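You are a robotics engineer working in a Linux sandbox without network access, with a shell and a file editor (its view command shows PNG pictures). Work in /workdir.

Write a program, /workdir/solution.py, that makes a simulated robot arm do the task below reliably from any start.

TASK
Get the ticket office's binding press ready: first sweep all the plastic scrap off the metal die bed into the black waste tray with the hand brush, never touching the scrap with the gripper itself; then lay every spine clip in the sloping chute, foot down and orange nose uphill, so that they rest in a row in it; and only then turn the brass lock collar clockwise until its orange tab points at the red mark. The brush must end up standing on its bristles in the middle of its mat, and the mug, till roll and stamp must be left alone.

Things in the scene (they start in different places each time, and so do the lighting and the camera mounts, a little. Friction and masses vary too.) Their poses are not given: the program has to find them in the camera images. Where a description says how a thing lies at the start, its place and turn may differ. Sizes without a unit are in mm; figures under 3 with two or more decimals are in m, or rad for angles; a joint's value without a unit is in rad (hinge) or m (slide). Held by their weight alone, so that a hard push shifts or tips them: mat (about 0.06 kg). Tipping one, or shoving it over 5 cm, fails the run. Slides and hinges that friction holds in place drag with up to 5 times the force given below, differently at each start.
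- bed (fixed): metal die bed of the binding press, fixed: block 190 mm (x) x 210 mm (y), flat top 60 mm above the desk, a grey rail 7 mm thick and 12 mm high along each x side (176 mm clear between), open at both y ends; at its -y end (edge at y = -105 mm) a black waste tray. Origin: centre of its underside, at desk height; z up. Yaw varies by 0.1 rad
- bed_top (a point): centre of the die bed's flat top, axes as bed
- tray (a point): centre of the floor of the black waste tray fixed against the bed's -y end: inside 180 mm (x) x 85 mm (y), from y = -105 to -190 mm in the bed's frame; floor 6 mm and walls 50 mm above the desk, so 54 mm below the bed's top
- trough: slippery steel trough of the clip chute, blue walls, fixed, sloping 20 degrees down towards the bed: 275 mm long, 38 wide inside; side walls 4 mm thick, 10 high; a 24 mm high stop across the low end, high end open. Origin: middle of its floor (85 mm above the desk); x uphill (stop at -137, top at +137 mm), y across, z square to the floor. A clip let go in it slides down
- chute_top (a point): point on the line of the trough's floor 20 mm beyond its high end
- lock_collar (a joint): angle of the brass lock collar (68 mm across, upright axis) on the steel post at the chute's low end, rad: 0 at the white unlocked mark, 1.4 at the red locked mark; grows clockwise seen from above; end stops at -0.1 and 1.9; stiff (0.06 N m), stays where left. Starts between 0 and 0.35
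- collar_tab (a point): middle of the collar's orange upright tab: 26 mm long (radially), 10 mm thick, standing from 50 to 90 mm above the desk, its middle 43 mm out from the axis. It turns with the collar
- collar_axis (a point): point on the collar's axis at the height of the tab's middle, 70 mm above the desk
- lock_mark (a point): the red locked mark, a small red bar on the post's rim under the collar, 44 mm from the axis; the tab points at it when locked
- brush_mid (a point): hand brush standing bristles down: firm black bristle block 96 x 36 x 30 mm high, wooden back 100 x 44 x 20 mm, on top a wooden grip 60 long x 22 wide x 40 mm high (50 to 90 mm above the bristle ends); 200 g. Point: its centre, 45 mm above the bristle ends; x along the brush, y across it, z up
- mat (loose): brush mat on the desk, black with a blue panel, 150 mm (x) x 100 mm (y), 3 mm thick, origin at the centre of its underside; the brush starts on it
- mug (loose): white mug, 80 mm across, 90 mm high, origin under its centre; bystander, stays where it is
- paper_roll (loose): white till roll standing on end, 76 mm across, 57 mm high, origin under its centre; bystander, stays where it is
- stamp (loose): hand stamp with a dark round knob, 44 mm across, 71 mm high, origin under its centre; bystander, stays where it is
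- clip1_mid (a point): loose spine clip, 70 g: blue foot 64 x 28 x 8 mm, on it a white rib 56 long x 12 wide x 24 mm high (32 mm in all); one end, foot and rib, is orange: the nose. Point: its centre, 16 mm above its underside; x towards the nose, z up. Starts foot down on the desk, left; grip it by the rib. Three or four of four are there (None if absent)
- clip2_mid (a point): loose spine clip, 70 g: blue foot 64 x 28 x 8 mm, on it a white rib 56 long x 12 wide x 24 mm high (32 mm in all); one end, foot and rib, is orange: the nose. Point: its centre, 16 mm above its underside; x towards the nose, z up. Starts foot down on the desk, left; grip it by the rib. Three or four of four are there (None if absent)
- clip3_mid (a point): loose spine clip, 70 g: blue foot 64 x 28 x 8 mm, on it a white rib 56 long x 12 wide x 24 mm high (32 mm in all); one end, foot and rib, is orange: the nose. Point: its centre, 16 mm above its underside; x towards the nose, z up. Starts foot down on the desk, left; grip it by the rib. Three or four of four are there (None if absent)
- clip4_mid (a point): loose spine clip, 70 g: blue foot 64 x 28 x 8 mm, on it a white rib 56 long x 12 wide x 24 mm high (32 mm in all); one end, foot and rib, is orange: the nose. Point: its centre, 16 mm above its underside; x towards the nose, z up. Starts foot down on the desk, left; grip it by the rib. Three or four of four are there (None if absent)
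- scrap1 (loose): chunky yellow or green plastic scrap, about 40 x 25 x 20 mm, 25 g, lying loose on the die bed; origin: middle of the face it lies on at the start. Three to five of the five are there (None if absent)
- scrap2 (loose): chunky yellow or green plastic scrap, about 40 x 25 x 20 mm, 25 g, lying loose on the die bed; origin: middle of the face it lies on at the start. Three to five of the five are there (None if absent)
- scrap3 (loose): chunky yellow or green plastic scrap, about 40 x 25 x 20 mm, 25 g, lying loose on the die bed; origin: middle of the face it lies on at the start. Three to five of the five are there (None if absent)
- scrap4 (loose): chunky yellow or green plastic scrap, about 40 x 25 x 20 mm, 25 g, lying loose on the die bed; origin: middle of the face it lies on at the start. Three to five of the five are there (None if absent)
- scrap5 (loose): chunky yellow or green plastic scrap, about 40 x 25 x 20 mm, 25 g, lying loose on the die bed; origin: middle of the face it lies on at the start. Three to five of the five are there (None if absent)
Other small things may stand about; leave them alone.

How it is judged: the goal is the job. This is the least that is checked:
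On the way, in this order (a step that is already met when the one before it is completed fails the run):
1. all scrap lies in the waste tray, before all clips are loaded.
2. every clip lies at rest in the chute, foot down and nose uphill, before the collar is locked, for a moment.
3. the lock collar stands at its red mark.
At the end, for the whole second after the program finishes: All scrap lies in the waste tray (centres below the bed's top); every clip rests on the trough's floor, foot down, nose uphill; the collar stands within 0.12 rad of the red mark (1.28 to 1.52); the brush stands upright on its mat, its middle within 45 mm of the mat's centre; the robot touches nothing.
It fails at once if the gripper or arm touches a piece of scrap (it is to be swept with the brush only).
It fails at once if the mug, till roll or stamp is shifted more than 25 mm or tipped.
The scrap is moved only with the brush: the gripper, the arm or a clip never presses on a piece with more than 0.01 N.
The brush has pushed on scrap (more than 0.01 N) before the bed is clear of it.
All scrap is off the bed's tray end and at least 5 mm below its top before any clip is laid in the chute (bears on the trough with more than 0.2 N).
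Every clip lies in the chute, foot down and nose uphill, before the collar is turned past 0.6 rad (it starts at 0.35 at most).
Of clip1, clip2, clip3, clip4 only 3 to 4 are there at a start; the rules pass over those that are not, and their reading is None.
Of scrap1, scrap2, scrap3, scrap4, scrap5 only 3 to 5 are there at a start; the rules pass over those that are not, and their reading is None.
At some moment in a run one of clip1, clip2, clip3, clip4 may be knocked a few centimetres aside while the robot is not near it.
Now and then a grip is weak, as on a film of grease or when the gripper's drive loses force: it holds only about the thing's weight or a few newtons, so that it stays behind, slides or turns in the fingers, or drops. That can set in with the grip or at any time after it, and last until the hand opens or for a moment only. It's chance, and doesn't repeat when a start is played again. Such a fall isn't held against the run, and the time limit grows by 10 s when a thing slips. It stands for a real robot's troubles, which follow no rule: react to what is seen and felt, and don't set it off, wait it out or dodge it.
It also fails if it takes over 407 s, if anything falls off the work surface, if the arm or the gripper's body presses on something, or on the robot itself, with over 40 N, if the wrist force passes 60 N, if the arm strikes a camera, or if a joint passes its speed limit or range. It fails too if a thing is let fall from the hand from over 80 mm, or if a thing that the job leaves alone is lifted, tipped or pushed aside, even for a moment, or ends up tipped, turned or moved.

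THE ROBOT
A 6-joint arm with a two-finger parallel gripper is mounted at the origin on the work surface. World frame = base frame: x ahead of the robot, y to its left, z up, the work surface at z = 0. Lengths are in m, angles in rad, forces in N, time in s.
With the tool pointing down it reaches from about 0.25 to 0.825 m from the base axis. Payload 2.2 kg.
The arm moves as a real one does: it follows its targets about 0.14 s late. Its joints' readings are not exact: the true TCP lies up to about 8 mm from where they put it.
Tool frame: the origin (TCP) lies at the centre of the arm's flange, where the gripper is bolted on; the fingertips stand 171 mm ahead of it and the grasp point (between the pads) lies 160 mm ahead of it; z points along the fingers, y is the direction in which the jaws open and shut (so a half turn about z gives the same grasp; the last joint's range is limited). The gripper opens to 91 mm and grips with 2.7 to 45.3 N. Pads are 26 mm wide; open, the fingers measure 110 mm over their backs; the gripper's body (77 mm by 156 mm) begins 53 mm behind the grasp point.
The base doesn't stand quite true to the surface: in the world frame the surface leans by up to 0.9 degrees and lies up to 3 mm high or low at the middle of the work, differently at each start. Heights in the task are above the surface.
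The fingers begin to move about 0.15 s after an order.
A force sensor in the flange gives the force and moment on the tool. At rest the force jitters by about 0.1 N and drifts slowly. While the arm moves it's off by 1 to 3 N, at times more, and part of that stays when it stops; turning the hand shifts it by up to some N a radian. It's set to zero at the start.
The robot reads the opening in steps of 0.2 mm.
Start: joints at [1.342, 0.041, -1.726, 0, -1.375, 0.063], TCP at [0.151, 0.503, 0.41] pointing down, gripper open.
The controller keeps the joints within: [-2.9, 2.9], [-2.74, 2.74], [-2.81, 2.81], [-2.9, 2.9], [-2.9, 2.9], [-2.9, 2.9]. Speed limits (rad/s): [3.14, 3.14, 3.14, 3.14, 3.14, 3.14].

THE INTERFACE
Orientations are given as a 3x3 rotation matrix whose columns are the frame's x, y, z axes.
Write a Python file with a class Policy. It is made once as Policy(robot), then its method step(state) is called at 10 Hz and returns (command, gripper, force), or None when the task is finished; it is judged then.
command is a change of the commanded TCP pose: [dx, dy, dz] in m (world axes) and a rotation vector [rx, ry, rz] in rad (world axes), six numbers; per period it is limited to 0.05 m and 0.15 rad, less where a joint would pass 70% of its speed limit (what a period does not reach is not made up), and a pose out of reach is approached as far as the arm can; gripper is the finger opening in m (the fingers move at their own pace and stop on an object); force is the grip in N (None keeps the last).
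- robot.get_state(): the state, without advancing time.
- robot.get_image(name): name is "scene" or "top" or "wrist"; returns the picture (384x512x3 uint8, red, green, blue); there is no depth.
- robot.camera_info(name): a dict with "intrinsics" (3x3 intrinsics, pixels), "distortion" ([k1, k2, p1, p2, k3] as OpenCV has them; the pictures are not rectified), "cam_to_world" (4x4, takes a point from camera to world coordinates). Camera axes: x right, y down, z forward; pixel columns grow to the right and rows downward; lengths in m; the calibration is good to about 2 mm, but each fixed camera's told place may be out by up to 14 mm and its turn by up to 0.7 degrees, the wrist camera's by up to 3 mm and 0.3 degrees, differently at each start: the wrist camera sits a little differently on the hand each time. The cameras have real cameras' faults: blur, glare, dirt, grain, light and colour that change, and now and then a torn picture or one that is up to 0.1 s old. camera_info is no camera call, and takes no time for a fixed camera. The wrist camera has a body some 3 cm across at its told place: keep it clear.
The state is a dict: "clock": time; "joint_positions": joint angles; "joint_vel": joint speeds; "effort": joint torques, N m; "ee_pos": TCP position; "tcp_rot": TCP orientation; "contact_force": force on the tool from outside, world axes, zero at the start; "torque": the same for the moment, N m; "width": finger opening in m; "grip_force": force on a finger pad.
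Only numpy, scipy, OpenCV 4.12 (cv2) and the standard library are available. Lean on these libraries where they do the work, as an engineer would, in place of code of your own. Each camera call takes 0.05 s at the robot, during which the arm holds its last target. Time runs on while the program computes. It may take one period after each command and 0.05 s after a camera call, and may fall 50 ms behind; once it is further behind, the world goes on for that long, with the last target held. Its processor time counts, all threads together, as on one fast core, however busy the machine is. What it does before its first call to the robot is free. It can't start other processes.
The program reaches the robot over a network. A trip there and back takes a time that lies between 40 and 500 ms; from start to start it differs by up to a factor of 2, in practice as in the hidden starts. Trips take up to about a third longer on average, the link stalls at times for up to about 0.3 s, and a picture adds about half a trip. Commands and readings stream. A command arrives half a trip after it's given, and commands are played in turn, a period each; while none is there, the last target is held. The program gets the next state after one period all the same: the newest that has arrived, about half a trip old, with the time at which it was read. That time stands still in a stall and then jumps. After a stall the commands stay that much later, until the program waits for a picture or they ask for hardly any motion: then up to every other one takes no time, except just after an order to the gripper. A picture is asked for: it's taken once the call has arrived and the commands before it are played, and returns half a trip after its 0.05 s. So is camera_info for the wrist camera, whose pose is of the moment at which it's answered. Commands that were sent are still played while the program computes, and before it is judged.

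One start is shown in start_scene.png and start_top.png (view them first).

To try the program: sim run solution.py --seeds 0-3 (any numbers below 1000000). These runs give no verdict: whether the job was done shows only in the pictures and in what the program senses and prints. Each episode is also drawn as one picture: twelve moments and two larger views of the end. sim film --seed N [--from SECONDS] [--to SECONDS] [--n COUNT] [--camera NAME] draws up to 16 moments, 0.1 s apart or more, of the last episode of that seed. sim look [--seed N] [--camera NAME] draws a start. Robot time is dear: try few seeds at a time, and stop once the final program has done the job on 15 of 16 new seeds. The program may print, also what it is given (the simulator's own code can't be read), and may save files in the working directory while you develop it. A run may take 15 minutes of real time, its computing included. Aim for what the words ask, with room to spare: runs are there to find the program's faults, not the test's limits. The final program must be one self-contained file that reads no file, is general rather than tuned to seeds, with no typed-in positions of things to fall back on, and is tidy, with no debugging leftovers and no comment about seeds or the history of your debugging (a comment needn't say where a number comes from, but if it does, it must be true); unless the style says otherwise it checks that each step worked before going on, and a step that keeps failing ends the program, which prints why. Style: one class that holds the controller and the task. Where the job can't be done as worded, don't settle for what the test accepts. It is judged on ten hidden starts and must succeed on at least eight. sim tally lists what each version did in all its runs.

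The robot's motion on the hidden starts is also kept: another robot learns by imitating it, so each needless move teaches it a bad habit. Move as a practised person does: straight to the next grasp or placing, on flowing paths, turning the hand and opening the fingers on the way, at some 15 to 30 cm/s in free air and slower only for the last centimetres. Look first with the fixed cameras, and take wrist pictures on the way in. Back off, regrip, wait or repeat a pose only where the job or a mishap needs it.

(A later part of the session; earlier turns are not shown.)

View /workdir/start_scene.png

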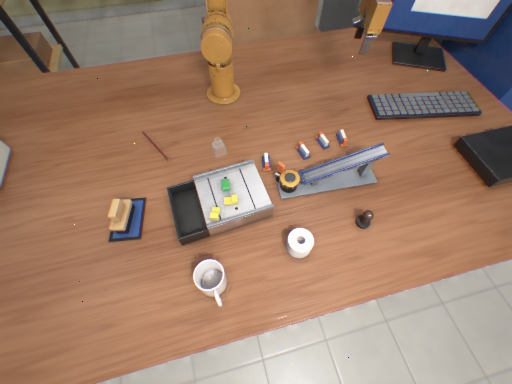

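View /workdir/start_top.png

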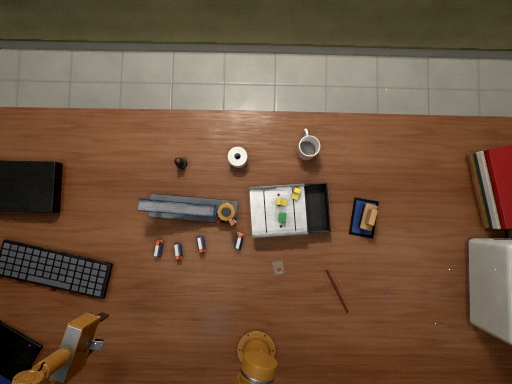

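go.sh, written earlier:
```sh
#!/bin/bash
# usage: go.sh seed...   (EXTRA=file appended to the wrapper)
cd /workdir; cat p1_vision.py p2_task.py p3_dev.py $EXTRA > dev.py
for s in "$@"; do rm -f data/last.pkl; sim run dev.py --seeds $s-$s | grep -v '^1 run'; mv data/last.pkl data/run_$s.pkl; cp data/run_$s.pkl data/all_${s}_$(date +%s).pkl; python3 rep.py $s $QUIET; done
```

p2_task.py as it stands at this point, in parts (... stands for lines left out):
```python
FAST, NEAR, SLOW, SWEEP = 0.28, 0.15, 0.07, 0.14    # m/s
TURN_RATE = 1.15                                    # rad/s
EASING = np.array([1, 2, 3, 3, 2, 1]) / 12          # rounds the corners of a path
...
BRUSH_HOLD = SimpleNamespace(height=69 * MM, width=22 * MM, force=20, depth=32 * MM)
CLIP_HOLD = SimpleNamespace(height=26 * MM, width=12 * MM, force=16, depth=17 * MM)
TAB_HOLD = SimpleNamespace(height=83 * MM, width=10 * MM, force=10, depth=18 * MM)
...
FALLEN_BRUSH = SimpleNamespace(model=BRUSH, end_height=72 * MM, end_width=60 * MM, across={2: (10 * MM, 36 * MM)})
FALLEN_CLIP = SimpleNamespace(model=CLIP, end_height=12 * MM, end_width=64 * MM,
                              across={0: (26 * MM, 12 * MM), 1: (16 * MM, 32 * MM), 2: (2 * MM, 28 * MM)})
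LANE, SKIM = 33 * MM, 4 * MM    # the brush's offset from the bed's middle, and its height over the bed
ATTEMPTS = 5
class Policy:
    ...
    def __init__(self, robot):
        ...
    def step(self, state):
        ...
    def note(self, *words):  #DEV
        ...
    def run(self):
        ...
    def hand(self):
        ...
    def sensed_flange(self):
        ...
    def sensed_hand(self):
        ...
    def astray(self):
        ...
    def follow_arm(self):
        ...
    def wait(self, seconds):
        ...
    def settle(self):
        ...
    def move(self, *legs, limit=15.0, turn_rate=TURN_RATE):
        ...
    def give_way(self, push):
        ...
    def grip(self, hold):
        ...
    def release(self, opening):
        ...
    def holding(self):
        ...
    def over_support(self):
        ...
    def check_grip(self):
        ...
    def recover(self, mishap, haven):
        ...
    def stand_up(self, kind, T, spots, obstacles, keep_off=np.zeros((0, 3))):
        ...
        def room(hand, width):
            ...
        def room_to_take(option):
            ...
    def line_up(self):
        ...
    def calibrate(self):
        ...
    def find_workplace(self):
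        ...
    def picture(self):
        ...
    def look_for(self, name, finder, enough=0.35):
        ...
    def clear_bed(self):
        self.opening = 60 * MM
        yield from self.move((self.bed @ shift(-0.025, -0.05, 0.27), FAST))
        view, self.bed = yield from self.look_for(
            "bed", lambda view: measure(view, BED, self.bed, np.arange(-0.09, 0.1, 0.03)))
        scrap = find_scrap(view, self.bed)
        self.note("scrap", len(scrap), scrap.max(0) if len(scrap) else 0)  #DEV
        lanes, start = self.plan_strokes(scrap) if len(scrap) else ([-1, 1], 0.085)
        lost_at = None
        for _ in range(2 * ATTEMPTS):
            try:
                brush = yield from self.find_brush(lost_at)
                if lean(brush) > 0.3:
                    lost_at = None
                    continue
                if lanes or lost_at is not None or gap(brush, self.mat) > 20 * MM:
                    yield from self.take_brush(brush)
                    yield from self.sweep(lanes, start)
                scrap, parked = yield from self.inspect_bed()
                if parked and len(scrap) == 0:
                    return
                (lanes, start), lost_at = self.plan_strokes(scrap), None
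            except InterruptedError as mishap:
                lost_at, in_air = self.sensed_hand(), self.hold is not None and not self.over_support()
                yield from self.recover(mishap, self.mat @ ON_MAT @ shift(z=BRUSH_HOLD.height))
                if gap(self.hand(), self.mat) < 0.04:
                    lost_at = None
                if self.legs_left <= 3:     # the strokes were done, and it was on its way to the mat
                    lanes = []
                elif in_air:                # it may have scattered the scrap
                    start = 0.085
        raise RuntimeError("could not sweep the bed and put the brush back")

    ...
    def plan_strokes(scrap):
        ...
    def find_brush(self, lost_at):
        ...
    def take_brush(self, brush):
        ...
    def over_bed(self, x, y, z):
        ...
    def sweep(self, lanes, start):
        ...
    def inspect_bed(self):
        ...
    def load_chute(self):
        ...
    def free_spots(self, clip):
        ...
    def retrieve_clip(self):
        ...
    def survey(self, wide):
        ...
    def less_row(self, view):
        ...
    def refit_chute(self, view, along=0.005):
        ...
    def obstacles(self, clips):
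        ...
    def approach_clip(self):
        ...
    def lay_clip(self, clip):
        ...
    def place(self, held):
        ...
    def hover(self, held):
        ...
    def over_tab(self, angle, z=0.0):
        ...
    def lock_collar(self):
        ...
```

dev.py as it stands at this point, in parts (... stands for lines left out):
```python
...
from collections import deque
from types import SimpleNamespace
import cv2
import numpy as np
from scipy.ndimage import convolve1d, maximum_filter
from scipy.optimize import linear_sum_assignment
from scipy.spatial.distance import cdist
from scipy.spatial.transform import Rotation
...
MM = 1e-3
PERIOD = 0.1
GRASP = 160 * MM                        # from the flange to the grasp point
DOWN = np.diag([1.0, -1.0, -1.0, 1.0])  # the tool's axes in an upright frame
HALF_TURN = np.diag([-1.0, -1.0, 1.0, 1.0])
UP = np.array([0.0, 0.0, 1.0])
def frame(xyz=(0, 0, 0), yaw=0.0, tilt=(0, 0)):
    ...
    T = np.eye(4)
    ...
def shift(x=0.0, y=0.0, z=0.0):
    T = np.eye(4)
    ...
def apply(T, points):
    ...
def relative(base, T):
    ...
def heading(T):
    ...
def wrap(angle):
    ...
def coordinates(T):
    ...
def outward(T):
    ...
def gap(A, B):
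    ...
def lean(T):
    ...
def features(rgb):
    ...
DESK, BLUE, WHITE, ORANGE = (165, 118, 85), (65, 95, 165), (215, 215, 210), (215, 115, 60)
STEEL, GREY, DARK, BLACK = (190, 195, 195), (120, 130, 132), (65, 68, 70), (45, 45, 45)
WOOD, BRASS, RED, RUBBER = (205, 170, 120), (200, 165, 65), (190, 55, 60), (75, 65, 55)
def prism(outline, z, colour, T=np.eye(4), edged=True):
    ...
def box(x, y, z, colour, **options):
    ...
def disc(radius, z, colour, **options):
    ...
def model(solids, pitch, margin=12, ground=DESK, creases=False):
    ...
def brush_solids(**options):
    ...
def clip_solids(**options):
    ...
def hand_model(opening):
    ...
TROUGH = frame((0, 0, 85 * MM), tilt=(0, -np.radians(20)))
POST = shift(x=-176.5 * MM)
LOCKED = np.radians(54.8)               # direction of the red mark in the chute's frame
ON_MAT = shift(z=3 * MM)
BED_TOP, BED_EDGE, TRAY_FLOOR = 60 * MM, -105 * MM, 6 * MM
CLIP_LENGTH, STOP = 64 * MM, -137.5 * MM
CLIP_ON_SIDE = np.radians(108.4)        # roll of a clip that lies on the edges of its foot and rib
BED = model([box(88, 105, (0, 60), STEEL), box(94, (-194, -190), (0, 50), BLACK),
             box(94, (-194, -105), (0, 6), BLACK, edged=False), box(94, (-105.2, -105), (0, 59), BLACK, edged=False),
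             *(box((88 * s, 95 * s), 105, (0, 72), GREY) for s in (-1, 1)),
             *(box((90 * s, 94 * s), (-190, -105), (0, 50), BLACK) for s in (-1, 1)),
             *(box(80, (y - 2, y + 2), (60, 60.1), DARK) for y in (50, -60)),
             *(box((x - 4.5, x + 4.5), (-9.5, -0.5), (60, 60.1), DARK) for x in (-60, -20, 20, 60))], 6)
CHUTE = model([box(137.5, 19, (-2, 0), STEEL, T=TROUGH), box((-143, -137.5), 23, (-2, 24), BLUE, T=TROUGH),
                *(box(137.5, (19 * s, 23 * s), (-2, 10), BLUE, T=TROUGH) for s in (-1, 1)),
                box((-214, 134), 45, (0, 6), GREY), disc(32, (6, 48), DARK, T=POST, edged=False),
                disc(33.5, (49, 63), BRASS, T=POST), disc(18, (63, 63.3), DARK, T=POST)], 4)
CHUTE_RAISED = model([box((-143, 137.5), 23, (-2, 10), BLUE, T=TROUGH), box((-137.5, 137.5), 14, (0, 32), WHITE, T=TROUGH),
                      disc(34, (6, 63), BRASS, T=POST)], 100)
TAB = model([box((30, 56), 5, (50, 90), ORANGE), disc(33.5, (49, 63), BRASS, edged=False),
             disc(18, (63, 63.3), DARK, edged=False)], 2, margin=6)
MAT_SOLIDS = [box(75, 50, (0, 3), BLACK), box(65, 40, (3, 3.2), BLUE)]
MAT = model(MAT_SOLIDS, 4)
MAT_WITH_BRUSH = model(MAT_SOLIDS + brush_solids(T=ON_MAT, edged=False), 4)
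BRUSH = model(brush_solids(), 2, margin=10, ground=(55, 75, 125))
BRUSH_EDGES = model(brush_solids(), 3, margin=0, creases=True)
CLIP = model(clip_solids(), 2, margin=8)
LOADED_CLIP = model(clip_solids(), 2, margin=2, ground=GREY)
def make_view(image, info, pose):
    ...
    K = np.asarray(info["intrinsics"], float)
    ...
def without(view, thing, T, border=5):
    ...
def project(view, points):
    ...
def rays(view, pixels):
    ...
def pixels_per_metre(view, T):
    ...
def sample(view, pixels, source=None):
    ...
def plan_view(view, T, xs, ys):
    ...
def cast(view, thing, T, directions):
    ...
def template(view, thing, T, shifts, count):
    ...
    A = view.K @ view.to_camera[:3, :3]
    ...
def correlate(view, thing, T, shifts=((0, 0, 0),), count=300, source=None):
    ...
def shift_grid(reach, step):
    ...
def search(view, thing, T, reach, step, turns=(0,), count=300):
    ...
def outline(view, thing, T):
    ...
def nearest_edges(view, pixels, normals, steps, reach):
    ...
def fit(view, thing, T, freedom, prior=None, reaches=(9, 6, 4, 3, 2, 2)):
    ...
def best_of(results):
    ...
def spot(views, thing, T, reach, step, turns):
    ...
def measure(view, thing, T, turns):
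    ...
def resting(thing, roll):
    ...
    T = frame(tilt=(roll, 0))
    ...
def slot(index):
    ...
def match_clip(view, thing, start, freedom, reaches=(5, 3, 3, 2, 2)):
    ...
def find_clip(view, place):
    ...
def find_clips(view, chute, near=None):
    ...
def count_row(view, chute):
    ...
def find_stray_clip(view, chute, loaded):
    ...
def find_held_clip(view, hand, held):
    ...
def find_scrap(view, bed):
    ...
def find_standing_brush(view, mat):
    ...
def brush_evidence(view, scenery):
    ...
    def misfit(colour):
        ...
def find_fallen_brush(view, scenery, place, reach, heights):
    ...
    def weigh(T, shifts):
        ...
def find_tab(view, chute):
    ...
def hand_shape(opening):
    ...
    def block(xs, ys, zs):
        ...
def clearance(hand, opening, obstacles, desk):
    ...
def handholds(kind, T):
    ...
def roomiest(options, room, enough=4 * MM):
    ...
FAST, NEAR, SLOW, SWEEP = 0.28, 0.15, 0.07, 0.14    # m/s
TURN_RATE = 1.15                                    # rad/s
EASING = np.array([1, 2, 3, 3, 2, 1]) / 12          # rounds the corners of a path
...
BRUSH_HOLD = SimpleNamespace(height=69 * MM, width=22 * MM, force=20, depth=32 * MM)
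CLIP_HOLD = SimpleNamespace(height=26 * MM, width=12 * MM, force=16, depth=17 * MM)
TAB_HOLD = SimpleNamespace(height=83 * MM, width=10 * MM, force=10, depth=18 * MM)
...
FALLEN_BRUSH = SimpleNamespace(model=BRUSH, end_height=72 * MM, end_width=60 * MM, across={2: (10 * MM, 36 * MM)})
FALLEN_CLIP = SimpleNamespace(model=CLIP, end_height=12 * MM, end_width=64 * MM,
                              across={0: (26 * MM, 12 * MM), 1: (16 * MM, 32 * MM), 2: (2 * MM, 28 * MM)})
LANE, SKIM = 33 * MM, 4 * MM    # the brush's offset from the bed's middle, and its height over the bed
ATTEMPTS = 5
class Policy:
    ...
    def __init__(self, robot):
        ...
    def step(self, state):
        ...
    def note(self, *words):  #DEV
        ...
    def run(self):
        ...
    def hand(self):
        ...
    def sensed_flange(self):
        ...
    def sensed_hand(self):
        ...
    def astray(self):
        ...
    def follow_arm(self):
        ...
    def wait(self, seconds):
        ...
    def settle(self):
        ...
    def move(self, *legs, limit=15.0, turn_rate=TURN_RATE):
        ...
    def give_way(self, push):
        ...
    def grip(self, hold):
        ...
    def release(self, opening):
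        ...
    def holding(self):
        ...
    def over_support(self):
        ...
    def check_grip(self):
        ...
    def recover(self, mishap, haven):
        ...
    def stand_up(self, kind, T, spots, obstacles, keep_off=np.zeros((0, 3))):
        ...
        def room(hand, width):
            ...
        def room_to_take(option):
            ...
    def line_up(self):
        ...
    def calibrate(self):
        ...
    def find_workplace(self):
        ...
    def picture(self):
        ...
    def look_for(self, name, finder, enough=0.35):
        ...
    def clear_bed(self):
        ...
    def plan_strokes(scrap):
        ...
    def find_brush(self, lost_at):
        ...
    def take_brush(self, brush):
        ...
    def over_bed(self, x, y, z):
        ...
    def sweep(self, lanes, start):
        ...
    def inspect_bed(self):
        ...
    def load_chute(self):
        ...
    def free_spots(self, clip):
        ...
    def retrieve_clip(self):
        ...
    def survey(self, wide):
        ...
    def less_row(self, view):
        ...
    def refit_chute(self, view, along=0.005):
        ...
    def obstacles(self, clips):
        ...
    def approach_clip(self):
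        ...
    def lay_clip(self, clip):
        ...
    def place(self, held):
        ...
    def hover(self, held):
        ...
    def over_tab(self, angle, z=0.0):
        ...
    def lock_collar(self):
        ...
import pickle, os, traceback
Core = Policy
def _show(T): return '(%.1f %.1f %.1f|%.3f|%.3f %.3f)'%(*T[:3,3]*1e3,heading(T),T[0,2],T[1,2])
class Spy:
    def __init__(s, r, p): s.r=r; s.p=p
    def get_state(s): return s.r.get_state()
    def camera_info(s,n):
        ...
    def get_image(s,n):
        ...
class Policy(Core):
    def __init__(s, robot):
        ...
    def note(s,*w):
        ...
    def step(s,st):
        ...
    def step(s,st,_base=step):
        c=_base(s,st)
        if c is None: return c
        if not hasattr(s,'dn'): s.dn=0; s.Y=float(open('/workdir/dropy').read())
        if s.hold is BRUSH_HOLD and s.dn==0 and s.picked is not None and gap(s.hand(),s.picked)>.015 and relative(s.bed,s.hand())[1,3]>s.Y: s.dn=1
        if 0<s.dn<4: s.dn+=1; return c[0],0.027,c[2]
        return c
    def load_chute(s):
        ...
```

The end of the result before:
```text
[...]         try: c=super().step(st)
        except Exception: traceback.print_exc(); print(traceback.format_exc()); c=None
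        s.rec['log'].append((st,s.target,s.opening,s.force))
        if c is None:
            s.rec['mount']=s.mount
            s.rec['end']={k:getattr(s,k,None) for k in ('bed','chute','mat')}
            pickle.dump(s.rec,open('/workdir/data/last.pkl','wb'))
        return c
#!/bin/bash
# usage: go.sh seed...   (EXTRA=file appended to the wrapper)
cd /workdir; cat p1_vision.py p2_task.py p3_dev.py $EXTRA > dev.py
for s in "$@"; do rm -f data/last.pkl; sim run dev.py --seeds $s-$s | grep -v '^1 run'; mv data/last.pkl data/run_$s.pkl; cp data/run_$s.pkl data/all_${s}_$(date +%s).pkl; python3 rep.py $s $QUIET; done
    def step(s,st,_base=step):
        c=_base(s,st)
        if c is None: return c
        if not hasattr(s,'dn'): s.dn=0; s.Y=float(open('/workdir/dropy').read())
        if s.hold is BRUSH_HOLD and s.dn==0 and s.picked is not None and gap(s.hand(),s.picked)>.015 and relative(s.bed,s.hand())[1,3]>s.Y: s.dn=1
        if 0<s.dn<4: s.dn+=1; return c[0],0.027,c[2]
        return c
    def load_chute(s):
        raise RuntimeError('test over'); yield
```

```bash
cd /workdir; python3 - <<'E'
s=open('p2_task.py').read()
s=s.replace("""        for _ in range(2 * ATTEMPTS):
            try:
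                brush = yield from self.find_brush(lost_at)""","""        for _ in range(2 * ATTEMPTS):
            sweeping = False
            try:
                brush = yield from self.find_brush(lost_at)""")
s=s.replace("""                    yield from self.take_brush(brush)
                    yield from self.sweep(lanes, start)
""","""                    yield from self.take_brush(brush)
                    sweeping = True
                    yield from self.sweep(lanes, start)
""")
s=s.replace("""                lost_at, in_air = self.sensed_hand(), self.hold is not None and not self.over_support()
                yield from self.recover(mishap, self.mat @ ON_MAT @ shift(z=BRUSH_HOLD.height))
                if gap(self.hand(), self.mat) < 0.04:
                    lost_at = None
                if self.legs_left <= 3:     # the strokes were done, and it was on its way to the mat
                    lanes = []
                elif in_air:                # it may have scattered the scrap
                    start = 0.085
""","""                if sweeping and self.legs_left <= 3:    # the strokes were done: it was on its way to the mat
                    lanes = []
                elif sweeping and not self.over_support():      # a falling brush may scatter the scrap
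                    start = 0.085
                lost_at = self.sensed_hand()
                yield from self.recover(mishap, self.mat @ ON_MAT @ shift(z=BRUSH_HOLD.height))
                if gap(self.hand(), self.mat) < 0.04:
                    lost_at = None
""")
open('p2_task.py','w').write(s)
E
./go.sh 100
```

```text
seed 100: ran (71.23 s, 1.53 s of it while the program computed)
  peaks (forces smoothed over 0.04 s; joint_speed as a share of its limit): {'wrist_N': 20.5, 'joint_speed': 0.47}
seed 100 drawn, picture: /workdir/pics/film_39_100.png
   0.0 #0 fingers 0.700 (-1.7 -0.2 -0.4|0.000|-0.000 0.000)
   0.0 #2 spot 0.754 0.653 0.830
   7.1 #3 bed 0.749 (578.4 -124.0 6.5|-0.100|0.003 0.010)
   7.1 #3 scrap 840 [0.084 0.009]
   9.6 #4 mat 0.899 (573.8 -405.1 6.1|-0.102|-0.001 0.000)
   9.6 #4 brush 0.976 (576.5 -403.3 9.3|-0.085|-0.001 0.000)
   12.0 #4 grip 22.000 19.977
   22.5 #5 bed 0.880 (579.0 -124.9 7.3|-0.100|0.003 0.014)
   22.5 #5 parked 0 0.915 1.276 (572.5 -405.2 9.1|-0.103|-0.001 0.000)
   25.9 #6 chute 0.871 (605.3 244.8 7.1|1.645|0.008 -0.008)
   25.9 #6 clip (467.6 91.1 7.3|-3.003|0.007 0.008)
   25.9 #6 clip (471.2 180.2 8.0|2.982|0.010 0.006)
   25.9 #6 clip (400.7 229.5 9.0|0.272|-0.006 -0.009)
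   25.9 #6 row 0 tab 0.309
   28.6 #7 near (469.0 88.6 8.3|-2.994|0.008 0.008)
   28.6 #7 near (472.3 177.6 7.4|2.987|0.010 0.005)
   28.6 #7 plan 15.916 0.044 0.000
   31.0 #7 grip 12.000 15.992
   34.6 #8 held (0.0 0.0 -26.0|3.142|0.000 -0.000) (607.9 161.9 82.7|1.641|0.033 -0.347)
   34.6 #8 trough 0.698 (-0.2 -0.7 0.2|-0.001|0.000 0.001) (606.2 244.6 7.1|1.644|0.008 -0.008)
   34.6 #8 change 0.689 [ 0.748 -0.15   0.075]
   39.2 #9 near (470.8 178.7 7.9|2.984|0.009 0.005)
   39.2 #9 near (400.0 228.3 8.6|0.278|-0.006 -0.009)
   39.2 #9 plan 14.872 0.044 0.000
   41.6 #9 grip 12.000 15.994
   44.9 #10 held (0.0 -0.0 -26.0|3.142|0.000 0.000) (604.9 220.5 105.2|1.639|0.032 -0.347)
   44.9 #10 trough 0.878 (0.1 0.7 -0.5|-0.001|0.001 0.002) (605.6 244.7 6.6|1.642|0.006 -0.006)
   44.9 #10 change -0.676 [-0.789  0.206 -0.446]
   50.0 #11 near (399.4 228.3 9.6|0.278|-0.005 -0.007)
   50.0 #11 plan 16.560 0.044 0.000
   52.4 #11 grip 11.800 15.999
   55.7 #12 held (-0.0 0.7 -26.0|0.000|0.000 -0.000) (599.3 280.9 127.2|1.639|0.030 -0.349)
   55.7 #12 trough 0.888 (-0.3 1.3 -1.6|0.000|-0.000 -0.002) (604.1 244.9 5.1|1.643|0.008 -0.006)
   55.7 #12 change -0.369 [-0.51   0.231 -1.567]
   60.4 #13 chute 0.806 (604.9 244.4 6.4|1.645|0.007 -0.007)
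   60.4 #13 row 3 tab 0.305
   63.0 #14 chute 0.737 (608.2 242.6 6.1|1.643|0.006 -0.007)
   63.0 #14 tab 0.485 0.323 (621.0 66.5 4.7|-2.606|0.006 -0.007)
   65.2 #14 grip 10.000 9.990
   69.6 #15 chute 0.629 (607.6 241.6 6.1|1.644|0.004 -0.008)
   69.6 #15 tab 0.515 1.383 (620.4 65.6 4.8|2.617|0.004 -0.008)
```

View /workdir/pics/film_39_100.png

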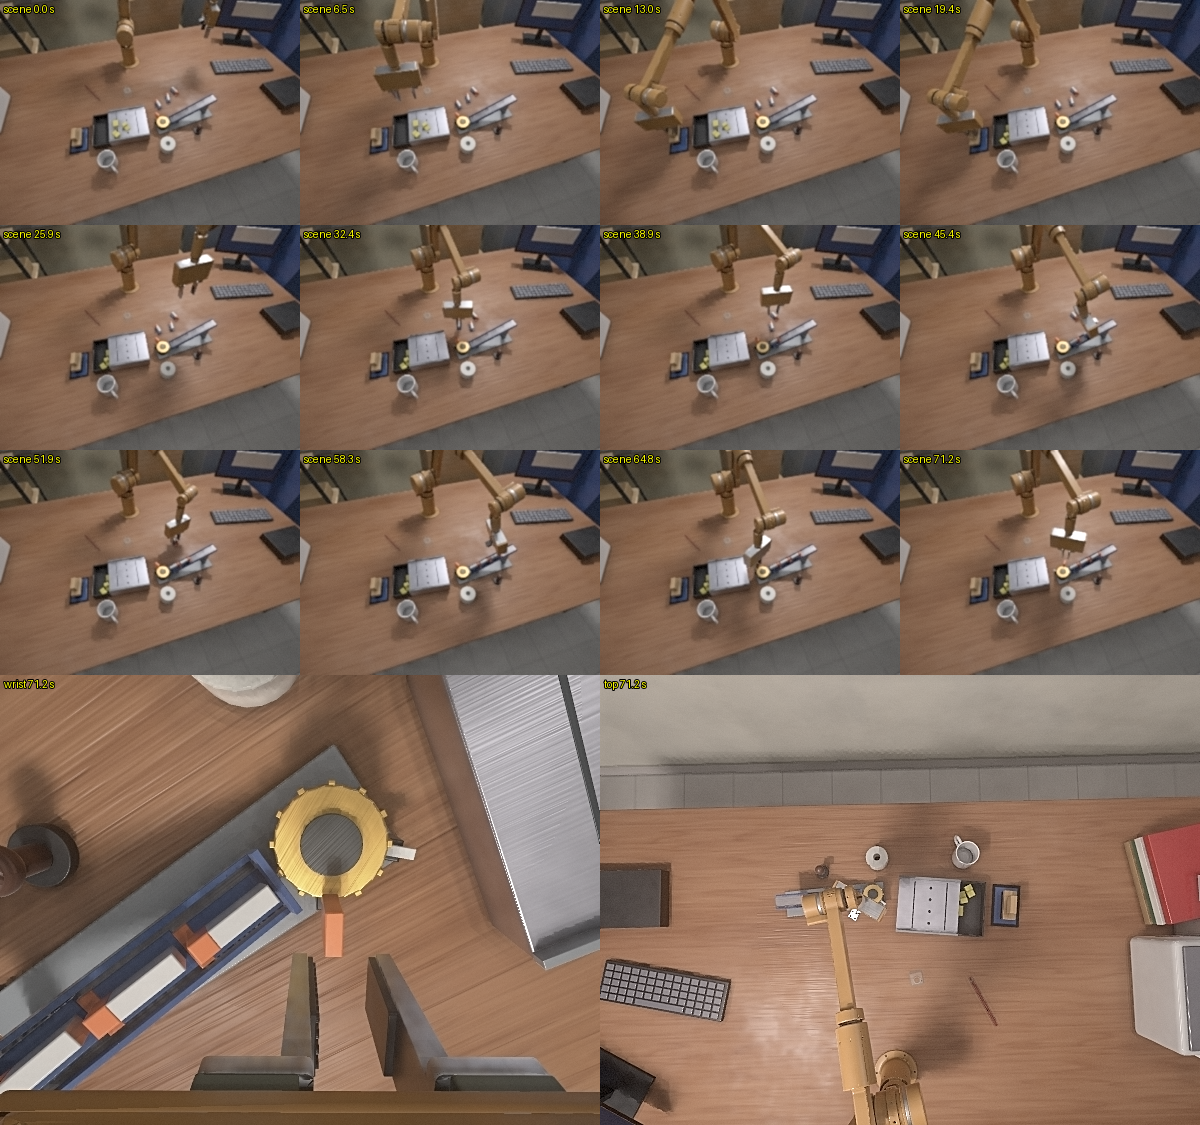

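```bash
cd /workdir; cat > dropclip.txt <<'E'
    def step(s,st,_base=step):
        c=_base(s,st)
        if c is None: return c
        if not hasattr(s,'dn'): s.dn=0; s.Y=[float(x) for x in open('/workdir/dropy').read().split()]; s.done=set()
        if s.hold is CLIP_HOLD and s.dn==0 and s.loaded<len(s.Y) and s.loaded not in s.done and gap(s.hand(),s.picked)>.015 and relative(s.chute,s.hand())[1,3]<s.Y[s.loaded]:
            s.dn=1; s.done.add(s.loaded); s.note('DROP',relative(s.chute,s.hand()))
        if 0<s.dn<4: s.dn+=1; return c[0],0.018,c[2]
        if s.hold is None: s.dn=0
        return c
    def clear_bed(s):
        yield
    def lock_collar(s):
        raise RuntimeError('test over'); yield
E
echo "0.09 0.055 0.03" > dropy; EXTRA=dropclip.txt ./go.sh 11
```

```text
seed 11: ran (92.41 s, 3.08 s of it while the program computed)
  peaks (forces smoothed over 0.04 s; joint_speed as a share of its limit): {'wrist_N': 7.89, 'joint_speed': 0.66}
  printed:
    11.3 s: it slipped from the fingers; trying again
    31.7 s: it slipped from the fingers; trying again
    52.4 s: it slipped from the fingers; trying again
    Stopped: test over
seed 11 drawn, picture: /workdir/pics/film_40_11.png
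   0.0 #0 fingers 0.650 (-2.2 1.1 1.3|-0.000|-0.000 -0.000)
   0.0 #2 spot 0.617 0.690 0.670
   4.6 #3 chute 0.846 (560.7 251.3 4.0|1.490|-0.006 -0.002)
   4.6 #3 clip (418.4 106.6 2.7|2.988|0.001 -0.006)
   4.6 #3 clip (400.6 255.7 3.6|0.252|-0.004 0.005)
   4.6 #3 clip (437.1 437.4 3.9|0.604|-0.005 0.003)
   4.6 #3 row 0 tab 0.195
   7.2 #4 near (420.2 106.1 3.4|3.002|0.002 -0.006)
   7.2 #4 plan 15.321 0.044 0.000
   9.3 #4 grip 12.000 15.999
   10.4 #4 DROP (-131.6 84.2 102.7|-2.552|-0.215 -0.003)
   11.3 #4 MISHAP it slipped from the fingers
   15.4 #5 chute 0.837 (559.7 252.1 3.0|1.492|-0.005 -0.003)
   15.4 #5 clip (462.9 142.1 2.6|2.254|-0.002 -0.006)
   15.4 #5 clip (399.4 256.2 2.7|0.249|-0.005 0.004)
   15.4 #5 clip (435.9 438.0 3.4|0.608|-0.006 0.002)
   15.4 #5 row 0 tab 0.196
   17.9 #6 near (465.6 141.0 3.7|2.254|-0.002 -0.007)
   17.9 #6 plan 9.151 0.044 0.000
   20.1 #6 grip 12.000 15.994
   22.6 #7 held (-0.0 0.2 -26.0|-3.142|-0.000 -0.000) (549.4 169.1 79.1|1.493|-0.032 -0.343)
   22.6 #7 trough 0.727 (-2.5 -2.6 1.6|-0.001|-0.004 0.001) (562.2 249.2 4.0|1.491|-0.006 -0.007)
   22.6 #7 change 1.216 [ 2.198 -3.177  0.649]
   27.4 #8 near (451.6 269.2 5.1|0.250|-0.009 0.003)
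   27.4 #8 plan 16.329 0.044 0.000
   29.6 #8 grip 11.800 15.997
   30.8 #8 DROP (-32.4 46.5 139.5|-0.189|-0.292 0.000)
   31.7 #8 MISHAP it slipped from the fingers
   35.8 #9 chute 0.838 (560.1 252.2 4.2|1.491|-0.007 -0.008)
   35.8 #9 clip (497.2 227.3 4.0|1.509|-0.007 -0.008)
   35.8 #9 clip (436.6 437.7 4.9|0.606|-0.010 0.001)
   35.8 #9 row 1 tab 0.195
   38.8 #10 near (498.8 227.6 5.1|1.504|-0.007 -0.008)
   38.8 #10 plan -0.099 0.044 0.200
   41.0 #10 grip 11.800 15.998
   43.2 #11 held (-5.2 0.5 -25.5|0.000|0.199 -0.000) (553.6 229.2 102.5|1.493|-0.034 -0.350)
   43.2 #11 trough 0.947 (-0.7 -2.1 -2.0|0.003|0.001 0.000) (562.2 252.0 2.1|1.493|-0.008 -0.007)
   43.2 #11 change 2.365 [ 2.59  -0.114 -2.126]
   47.3 #12 near (434.5 440.1 3.2|0.602|-0.010 0.002)
   47.3 #12 plan 15.628 0.044 0.000
   49.5 #12 grip 12.000 16.000
   50.8 #12 DROP (25.1 26.7 163.1|-0.031|-0.331 0.000)
   52.4 #13 MISHAP it slipped from the fingers
   56.4 #14 chute 0.838 (559.5 252.7 4.2|1.490|-0.008 -0.007)
   56.4 #14 clip (464.3 255.8 19.6|1.274|0.905 -0.279)
   56.4 #14 row 2 tab 0.184
   59.2 #15 near (465.1 255.2 18.4|1.274|0.905 -0.279)
   59.2 #15 stand 4.798 0.064 0.849 (476.0 251.9 21.6|-0.297|0.002 0.007)
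   59.2 #15 drop 9.171 (438.5 248.7 29.1|-1.664|0.066 0.861)
   64.9 #15 grip 63.800 19.995
   77.9 #16 chute 0.819 (560.5 252.1 4.5|1.490|-0.009 -0.008)
   77.9 #16 clip (441.5 255.8 3.9|-0.075|-0.008 0.009)
   77.9 #16 row 2 tab 0.198
   80.5 #17 near (441.5 255.5 4.0|-0.080|-0.008 0.008)
   80.5 #17 plan 15.029 0.044 0.000
   82.7 #17 grip 11.800 15.990
   85.9 #18 held (-0.0 1.0 -26.0|0.000|-0.000 0.000) (558.5 288.0 125.1|1.492|-0.036 -0.350)
   85.9 #18 trough 0.870 (-0.1 -0.5 -3.1|-0.001|0.001 0.001) (561.0 252.8 1.6|1.490|-0.009 -0.007)
   85.9 #18 change 1.741 [ 1.517  0.859 -2.933]
   90.5 #19 chute 0.713 (560.5 251.5 3.6|1.490|-0.009 -0.008)
   90.5 #19 row 3 tab 0.199
```

```bash
cd /workdir; echo "0.03 0.018 0.01" > dropy; EXTRA=dropclip.txt ./go.sh 14
```

```text
seed 14: ran (316.42 s, 23.5 s of it while the program computed)
  peaks (forces smoothed over 0.04 s; joint_speed as a share of its limit): {'wrist_N': 10.05, 'joint_speed': 0.56}
  printed:
    13.5 s: it slipped from the fingers; trying again
    60.4 s: it slipped from the fingers; trying again
    75.0 s: the fingers missed; trying again
    89.5 s: the fingers missed; trying again
    104.0 s: the fingers missed; trying again
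    118.6 s: the fingers missed; trying again
    133.2 s: the fingers missed; trying again
    148.0 s: the fingers missed; trying again
    162.8 s: the fingers missed; trying again
    177.5 s: the fingers missed; trying again
    192.3 s: the fingers missed; trying again
    207.0 s: the fingers missed; trying again
    221.6 s: the fingers missed; trying again
    236.2 s: the fingers missed; trying again
    251.0 s: the fingers missed; trying again
    265.7 s: the fingers missed; trying again
    280.3 s: the fingers missed; trying again
    295.1 s: the fingers missed; trying again
    309.9 s: the fingers missed; trying again
    Stopped: could not get every clip into the chute
seed 14 drawn, picture: /workdir/pics/film_41_14.png
   0.0 #0 fingers 0.686 (-1.3 0.9 0.1|-0.000|-0.000 -0.000)
   0.0 #2 spot 0.703 0.718 0.840
   4.9 #3 chute 0.851 (548.5 238.8 6.2|1.607|-0.011 -0.007)
   4.9 #3 clip (435.0 101.9 4.8|-0.423|-0.002 0.013)
   4.9 #3 clip (413.7 202.5 5.8|-2.960|0.009 -0.010)
   4.9 #3 clip (375.3 309.5 5.6|0.017|-0.007 0.011)
   4.9 #3 clip (514.4 343.8 38.0|1.593|0.011 0.007)
   4.9 #3 clip (448.1 446.8 7.7|-2.909|0.009 -0.009)
   4.9 #3 row 0 tab 0.041
   7.5 #4 near (415.8 199.0 6.5|-2.940|0.009 -0.010)
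   7.5 #4 near (437.2 99.8 5.7|-0.414|-0.003 0.013)
   7.5 #4 plan 16.030 0.044 0.000
   9.8 #4 grip 12.000 15.979
   11.9 #4 DROP (-96.6 26.4 120.4|-0.041|-0.335 -0.000)
   13.5 #5 MISHAP it slipped from the fingers
   17.7 #6 chute 0.845 (548.2 239.2 6.5|1.608|-0.012 -0.009)
   17.7 #6 clip (456.4 138.9 20.8|0.115|-0.112 0.946)
   17.7 #6 clip (413.5 203.0 5.9|-2.964|0.010 -0.011)
   17.7 #6 clip (375.1 309.7 5.8|0.013|-0.008 0.012)
   17.7 #6 clip (514.2 343.5 38.3|1.589|0.012 0.008)
   17.7 #6 clip (447.7 446.7 8.1|-2.901|0.011 -0.010)
   17.7 #6 row 0 tab 0.027
   20.4 #7 near (457.9 136.2 21.1|0.122|-0.113 0.938)
   20.4 #7 near (415.3 200.5 6.5|-2.944|0.010 -0.010)
   20.4 #7 stand 4.789 0.032 -1.521 (456.0 151.4 21.9|0.122|-0.012 0.032)
   20.4 #7 drop 2.084 (422.7 376.4 30.6|-3.105|-0.024 0.335)
   24.4 #7 grip 32.800 19.507
   42.0 #8 chute 0.846 (548.4 238.8 6.3|1.607|-0.013 -0.009)
   42.0 #8 clip (413.6 202.6 5.6|-2.961|0.011 -0.011)
   42.0 #8 clip (375.2 309.5 5.5|0.016|-0.009 0.013)
   42.0 #8 clip (424.3 386.3 22.2|-3.085|0.057 -0.951)
   42.0 #8 clip (447.9 446.5 7.9|-2.906|0.011 -0.011)
   42.0 #8 row 0 tab 0.034
   44.4 #9 near (413.9 201.3 6.1|-2.955|0.010 -0.011)
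   44.4 #9 plan 16.355 0.044 0.000
   46.7 #9 grip 12.000 15.972
   50.1 #10 held (-0.0 0.1 -26.0|-3.142|0.000 -0.000) (547.0 155.3 82.0|1.610|0.000 -0.349)
   50.1 #10 trough 0.621 (-1.3 -1.9 0.4|0.000|-0.001 0.002) (550.5 237.6 6.4|1.606|-0.015 -0.010)
   50.1 #10 change 1.313 [ 1.705 -1.286 -0.049]
   54.7 #11 near (373.4 308.6 5.2|0.009|-0.010 0.015)
   54.7 #11 near (422.5 384.8 23.3|-3.084|0.057 -0.952)
   54.7 #11 plan 10.995 0.044 0.000
   57.1 #11 grip 12.000 15.980
   59.0 #11 DROP (-33.8 11.6 132.1|-0.001|-0.342 -0.000)
   60.4 #12 MISHAP it slipped from the fingers
   64.5 #13 chute 0.864 (548.2 239.3 7.1|1.607|-0.013 -0.010)
   64.5 #13 clip (424.3 386.2 23.2|-3.084|0.058 -0.951)
   64.5 #13 clip (419.8 474.9 9.2|-2.911|0.013 -0.011)
   64.5 #13 row 1 tab 0.029
   66.9 #14 chute 0.832 (548.6 239.3 5.7|1.606|-0.015 -0.011)
   66.9 #14 stray 0.783 (-42.3 13.9 13.0|0.022|0.015 -0.967) (535.0 193.7 87.8|1.634|0.966 0.138)
   66.9 #14 stand 2.089 0.032 1.221 (550.5 195.9 84.3|1.634|0.251 -0.306)
   66.9 #14 drop 0.303 (427.6 253.4 26.7|0.035|-0.026 0.332)
   75.0 #14 grip 47.600 19.533
   75.0 #14 MISHAP the fingers missed
   79.3 #15 chute 0.895 (548.1 239.0 6.7|1.607|-0.014 -0.011)
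   79.3 #15 clip (424.2 386.1 22.7|-3.086|0.056 -0.952)
   79.3 #15 clip (419.7 474.7 9.0|-2.912|0.013 -0.011)
   79.3 #15 row 1 tab 0.024
   81.5 #16 chute 0.841 (549.1 239.3 6.2|1.607|-0.015 -0.012)
   81.5 #16 stray 0.765 (-41.3 13.8 13.7|0.010|0.009 -0.970) (535.7 194.4 89.3|1.622|0.970 0.128)
   81.5 #16 stand 2.015 0.032 1.221 (551.2 196.4 86.0|1.622|0.239 -0.330)
   81.5 #16 drop 0.303 (433.2 113.5 25.6|0.036|-0.026 0.332)
   89.5 #16 grip 47.200 19.624
   89.5 #16 MISHAP the fingers missed
   93.6 #17 chute 0.905 (547.7 239.1 6.5|1.607|-0.012 -0.012)
   93.6 #17 clip (423.9 386.0 22.7|-3.089|0.053 -0.951)
   93.6 #17 clip (419.3 474.5 8.9|-2.911|0.014 -0.010)
   93.6 #17 row 1 tab 0.028
   95.9 #18 chute 0.829 (548.5 239.4 6.0|1.606|-0.014 -0.012)
   95.9 #18 stray 0.739 (-41.3 13.7 13.8|0.015|0.012 -0.969) (535.1 194.3 89.2|1.627|0.968 0.133)
   95.9 #18 stand 1.990 0.032 1.221 (550.6 196.5 85.7|1.627|0.245 -0.322)
   95.9 #18 drop 0.303 (431.2 153.6 26.0|0.035|-0.025 0.332)
   104.0 #18 grip 47.200 19.582
   104.0 #18 MISHAP the fingers missed
   108.2 #19 chute 0.909 (547.7 239.1 6.4|1.607|-0.013 -0.012)
   108.2 #19 clip (424.0 386.0 22.7|-3.089|0.054 -0.951)
   108.2 #19 clip (419.3 474.5 8.9|-2.912|0.014 -0.010)
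   108.2 #19 row 1 tab 0.028
   110.4 #20 chute 0.837 (548.8 239.0 5.9|1.606|-0.014 -0.012)
   110.4 #20 stray 0.775 (-41.7 13.8 13.4|0.015|0.012 -0.969) (535.3 193.8 88.5|1.628|0.968 0.132)
   110.4 #20 stand 2.053 0.032 1.221 (550.8 195.9 85.1|1.628|0.244 -0.318)
   110.4 #20 drop 0.303 (397.9 252.1 26.5|0.035|-0.026 0.331)
   118.6 #20 grip 47.400 19.548
   118.6 #20 MISHAP the fingers missed
   122.7 #21 chute 0.881 (547.8 239.1 6.4|1.607|-0.013 -0.012)
   122.7 #21 clip (423.8 386.0 22.6|-3.088|0.055 -0.952)
   122.7 #21 clip (419.3 474.5 8.9|-2.913|0.014 -0.011)
   122.7 #21 row 1 tab 0.031
   125.0 #22 chute 0.856 (548.8 239.0 6.0|1.606|-0.015 -0.012)
   125.0 #22 stray 0.767 (-41.9 13.8 13.1|0.018|0.014 -0.969) (535.3 193.7 88.2|1.630|0.968 0.134)
   125.0 #22 stand 2.039 0.032 1.221 (550.8 195.8 84.8|1.630|0.244 -0.316)
   125.0 #22 drop 0.303 (429.3 213.2 26.5|0.035|-0.026 0.332)
   133.2 #22 grip 47.400 19.549
   133.2 #22 MISHAP the fingers missed
   137.4 #23 chute 0.884 (547.9 239.1 6.4|1.607|-0.013 -0.012)
   137.4 #23 clip (423.7 386.0 22.5|-3.083|0.059 -0.951)
   137.4 #23 clip (419.4 474.6 8.8|-2.913|0.014 -0.011)
   137.4 #23 row 1 tab 0.029
   139.8 #24 chute 0.838 (548.8 239.0 6.0|1.606|-0.015 -0.012)
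   139.8 #24 stray 0.774 (-42.1 13.9 13.1|0.021|0.014 -0.967) (535.2 193.6 88.2|1.633|0.966 0.137)
   139.8 #24 stand 2.116 0.032 1.221 (550.7 195.7 84.7|1.633|0.252 -0.307)
   139.8 #24 drop 0.303 (401.4 152.2 25.4|0.035|-0.026 0.332)
   148.0 #24 grip 47.400 19.563
   148.0 #24 MISHAP the fingers missed
   152.3 #25 chute 0.896 (548.0 239.1 6.6|1.607|-0.013 -0.012)
   152.3 #25 clip (424.1 386.1 22.8|-3.088|0.054 -0.952)
   152.3 #25 clip (419.5 474.6 9.0|-2.912|0.014 -0.011)
   152.3 #25 row 1 tab 0.028
   154.6 #26 chute 0.828 (548.9 239.0 6.1|1.606|-0.015 -0.012)
   154.6 #26 stray 0.768 (-42.7 14.1 12.5|0.028|0.018 -0.964) (535.1 193.1 87.5|1.640|0.963 0.144)
   154.6 #26 stand 2.297 0.032 1.221 (550.5 195.4 83.9|1.640|0.261 -0.294)
   154.6 #26 drop 0.303 (398.0 252.1 26.6|0.035|-0.026 0.331)
   162.8 #26 grip 47.800 19.460
   162.8 #26 MISHAP the fingers missed
   167.1 #27 chute 0.908 (548.2 239.0 6.9|1.607|-0.014 -0.012)
   167.1 #27 clip (424.4 386.0 23.0|-3.091|0.052 -0.952)
   167.1 #27 clip (419.8 474.5 9.4|-2.911|0.014 -0.011)
   167.1 #27 row 1 tab 0.031
   169.3 #28 chute 0.807 (548.9 239.0 6.1|1.605|-0.015 -0.012)
   169.3 #28 stray 0.776 (-42.6 14.0 12.3|0.024|0.016 -0.967) (535.2 193.3 87.3|1.636|0.966 0.139)
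   169.3 #28 stand 2.223 0.032 1.221 (550.6 195.5 83.8|1.636|0.250 -0.304)
   169.3 #28 drop 0.303 (396.6 292.1 27.1|0.034|-0.026 0.331)
   177.5 #28 grip 47.600 19.528
   177.5 #28 MISHAP the fingers missed
   181.8 #29 chute 0.904 (548.1 239.1 6.7|1.606|-0.013 -0.012)
   181.8 #29 clip (424.3 386.0 23.0|-3.089|0.054 -0.952)
   181.8 #29 clip (419.6 474.5 9.3|-2.914|0.014 -0.011)
   181.8 #29 row 1 tab 0.028
   184.1 #30 chute 0.805 (548.9 238.9 6.2|1.606|-0.015 -0.012)
   184.1 #30 stray 0.762 (-42.5 14.0 12.5|0.026|0.018 -0.966) (535.2 193.3 87.6|1.638|0.965 0.142)
   184.1 #30 stand 2.201 0.032 1.221 (550.6 195.5 84.1|1.638|0.254 -0.302)
   184.1 #30 drop 0.303 (397.3 272.1 26.9|0.035|-0.026 0.331)
   192.3 #30 grip 47.600 19.506
   192.3 #30 MISHAP the fingers missed
   196.6 #31 chute 0.879 (548.1 239.0 6.8|1.607|-0.013 -0.012)
   196.6 #31 clip (424.2 386.0 23.0|-3.088|0.055 -0.952)
   196.6 #31 clip (419.7 474.4 9.4|-2.912|0.014 -0.011)
   196.6 #31 row 1 tab 0.024
   198.8 #32 chute 0.823 (548.9 239.0 6.1|1.605|-0.015 -0.013)
   198.8 #32 stray 0.773 (-42.6 14.0 12.5|0.025|0.017 -0.965) (535.2 193.2 87.5|1.637|0.964 0.142)
   198.8 #32 stand 2.268 0.032 1.221 (550.6 195.5 83.9|1.637|0.258 -0.301)
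   198.8 #32 drop 0.303 (398.0 252.2 26.6|0.034|-0.026 0.331)
   207.0 #32 grip 47.600 19.483
   207.0 #32 MISHAP the fingers missed
   211.2 #33 chute 0.909 (548.2 239.0 6.9|1.607|-0.014 -0.012)
   211.2 #33 clip (424.3 385.9 23.1|-3.085|0.057 -0.952)
   211.2 #33 clip (419.8 474.4 9.6|-2.912|0.015 -0.011)
   211.2 #33 row 1 tab 0.030
   213.5 #34 chute 0.815 (548.9 239.0 6.2|1.605|-0.015 -0.013)
   213.5 #34 stray 0.765 (-42.3 14.0 12.6|0.020|0.013 -0.967) (535.2 193.4 87.8|1.632|0.967 0.135)
   213.5 #34 stand 2.221 0.032 1.221 (550.7 195.6 84.3|1.632|0.249 -0.306)
   213.5 #34 drop 0.303 (430.1 193.2 26.4|0.034|-0.026 0.331)
   221.6 #34 grip 47.600 19.521
   221.6 #34 MISHAP the fingers missed
   225.8 #35 chute 0.893 (548.1 239.0 6.8|1.607|-0.013 -0.013)
   225.8 #35 clip (424.3 385.9 23.1|-3.087|0.055 -0.952)
   225.8 #35 clip (419.7 474.4 9.5|-2.912|0.015 -0.011)
   225.8 #35 row 1 tab 0.029
   228.0 #36 chute 0.817 (548.9 239.0 6.2|1.605|-0.015 -0.013)
   228.0 #36 stray 0.764 (-42.4 14.0 12.9|0.029|0.019 -0.963) (535.2 193.2 88.0|1.641|0.963 0.146)
   228.0 #36 stand 2.245 0.032 1.221 (550.6 195.5 84.4|1.641|0.262 -0.297)
   228.0 #36 drop 0.303 (400.8 172.2 25.6|0.035|-0.026 0.331)
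   236.2 #36 grip 47.600 19.516
   236.2 #36 MISHAP the fingers missed
   240.5 #37 chute 0.896 (547.7 239.1 6.5|1.607|-0.013 -0.013)
   240.5 #37 clip (423.9 386.0 22.8|-3.087|0.056 -0.951)
   240.5 #37 clip (419.4 474.4 9.1|-2.911|0.015 -0.010)
   240.5 #37 row 1 tab 0.029
   242.8 #38 chute 0.825 (548.4 239.5 5.9|1.606|-0.014 -0.013)
   242.8 #38 stray 0.767 (-42.1 13.9 12.8|0.017|0.012 -0.969) (534.9 194.1 87.7|1.629|0.969 0.131)
   242.8 #38 stand 2.065 0.032 1.221 (550.4 196.2 84.4|1.629|0.242 -0.314)
   242.8 #38 drop 0.303 (428.3 233.7 26.7|0.035|-0.026 0.331)
   251.0 #38 grip 47.400 19.572
   251.0 #38 MISHAP the fingers missed
   255.2 #39 chute 0.862 (548.1 239.0 6.9|1.607|-0.013 -0.012)
   255.2 #39 clip (424.3 386.0 23.1|-3.087|0.056 -0.952)
   255.2 #39 clip (419.7 474.4 9.5|-2.910|0.014 -0.011)
   255.2 #39 row 1 tab 0.031
   257.4 #40 chute 0.812 (548.9 239.0 6.1|1.606|-0.015 -0.013)
   257.4 #40 stray 0.772 (-42.5 14.0 12.8|0.027|0.018 -0.963) (535.2 193.2 87.8|1.640|0.963 0.145)
   257.4 #40 stand 2.245 0.032 1.221 (550.6 195.5 84.1|1.640|0.263 -0.297)
   257.4 #40 drop 0.303 (431.4 153.3 25.8|0.035|-0.026 0.331)
   265.7 #40 grip 47.600 19.501
   265.7 #40 MISHAP the fingers missed
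   270.0 #41 chute 0.878 (547.8 239.1 6.5|1.607|-0.013 -0.012)
   270.0 #41 clip (423.8 386.0 22.7|-3.087|0.055 -0.951)
   270.0 #41 clip (419.3 474.5 9.0|-2.909|0.014 -0.011)
   270.0 #41 row 1 tab 0.030
   272.2 #42 chute 0.839 (548.8 239.0 5.9|1.606|-0.015 -0.012)
   272.2 #42 stray 0.765 (-41.7 13.8 13.4|0.016|0.012 -0.969) (535.3 193.8 88.6|1.628|0.968 0.133)
   272.2 #42 stand 2.051 0.032 1.221 (550.8 195.9 85.2|1.628|0.244 -0.320)
   272.2 #42 drop 0.303 (400.7 172.2 25.6|0.035|-0.026 0.331)
   280.3 #42 grip 47.400 19.546
   280.3 #42 MISHAP the fingers missed
   284.5 #43 chute 0.853 (547.1 239.1 6.0|1.608|-0.012 -0.012)
   284.5 #43 clip (423.1 385.9 22.3|-3.086|0.057 -0.951)
   284.5 #43 clip (418.7 474.2 8.7|-2.912|0.014 -0.010)
   284.5 #43 row 1 tab 0.029
   287.0 #44 chute 0.800 (548.5 239.5 5.9|1.605|-0.015 -0.012)
   287.0 #44 stray 0.767 (-42.4 13.9 12.5|0.022|0.016 -0.968) (534.9 193.9 87.5|1.634|0.967 0.137)
   287.0 #44 stand 2.126 0.032 1.221 (550.4 196.1 84.0|1.634|0.248 -0.309)
   287.0 #44 drop 0.303 (432.5 113.8 25.3|0.034|-0.026 0.331)
   295.1 #44 grip 47.600 19.526
   295.1 #44 MISHAP the fingers missed
   299.4 #45 chute 0.872 (548.2 239.0 6.8|1.607|-0.014 -0.012)
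   299.4 #45 clip (424.4 386.0 22.9|-3.087|0.056 -0.952)
   299.4 #45 clip (419.8 474.6 9.2|-2.910|0.014 -0.011)
   299.4 #45 row 1 tab 0.035
   301.7 #46 chute 0.806 (548.9 239.0 6.0|1.605|-0.016 -0.013)
   301.7 #46 stray 0.755 (-42.7 14.1 12.7|0.030|0.020 -0.962) (535.1 193.1 87.6|1.643|0.962 0.148)
   301.7 #46 stand 2.295 0.032 1.221 (550.5 195.4 83.9|1.643|0.265 -0.294)
   301.7 #46 drop 0.303 (430.0 193.3 26.2|0.034|-0.027 0.331)
   309.9 #46 grip 47.800 19.527
   309.9 #46 MISHAP the fingers missed
   314.3 #47 chute 0.883 (548.2 239.0 6.7|1.606|-0.014 -0.013)
   314.3 #47 clip (424.3 386.0 23.0|-3.086|0.056 -0.952)
   314.3 #47 clip (419.9 474.4 9.4|-2.912|0.015 -0.011)
   314.3 #47 row 1 tab 0.026
```

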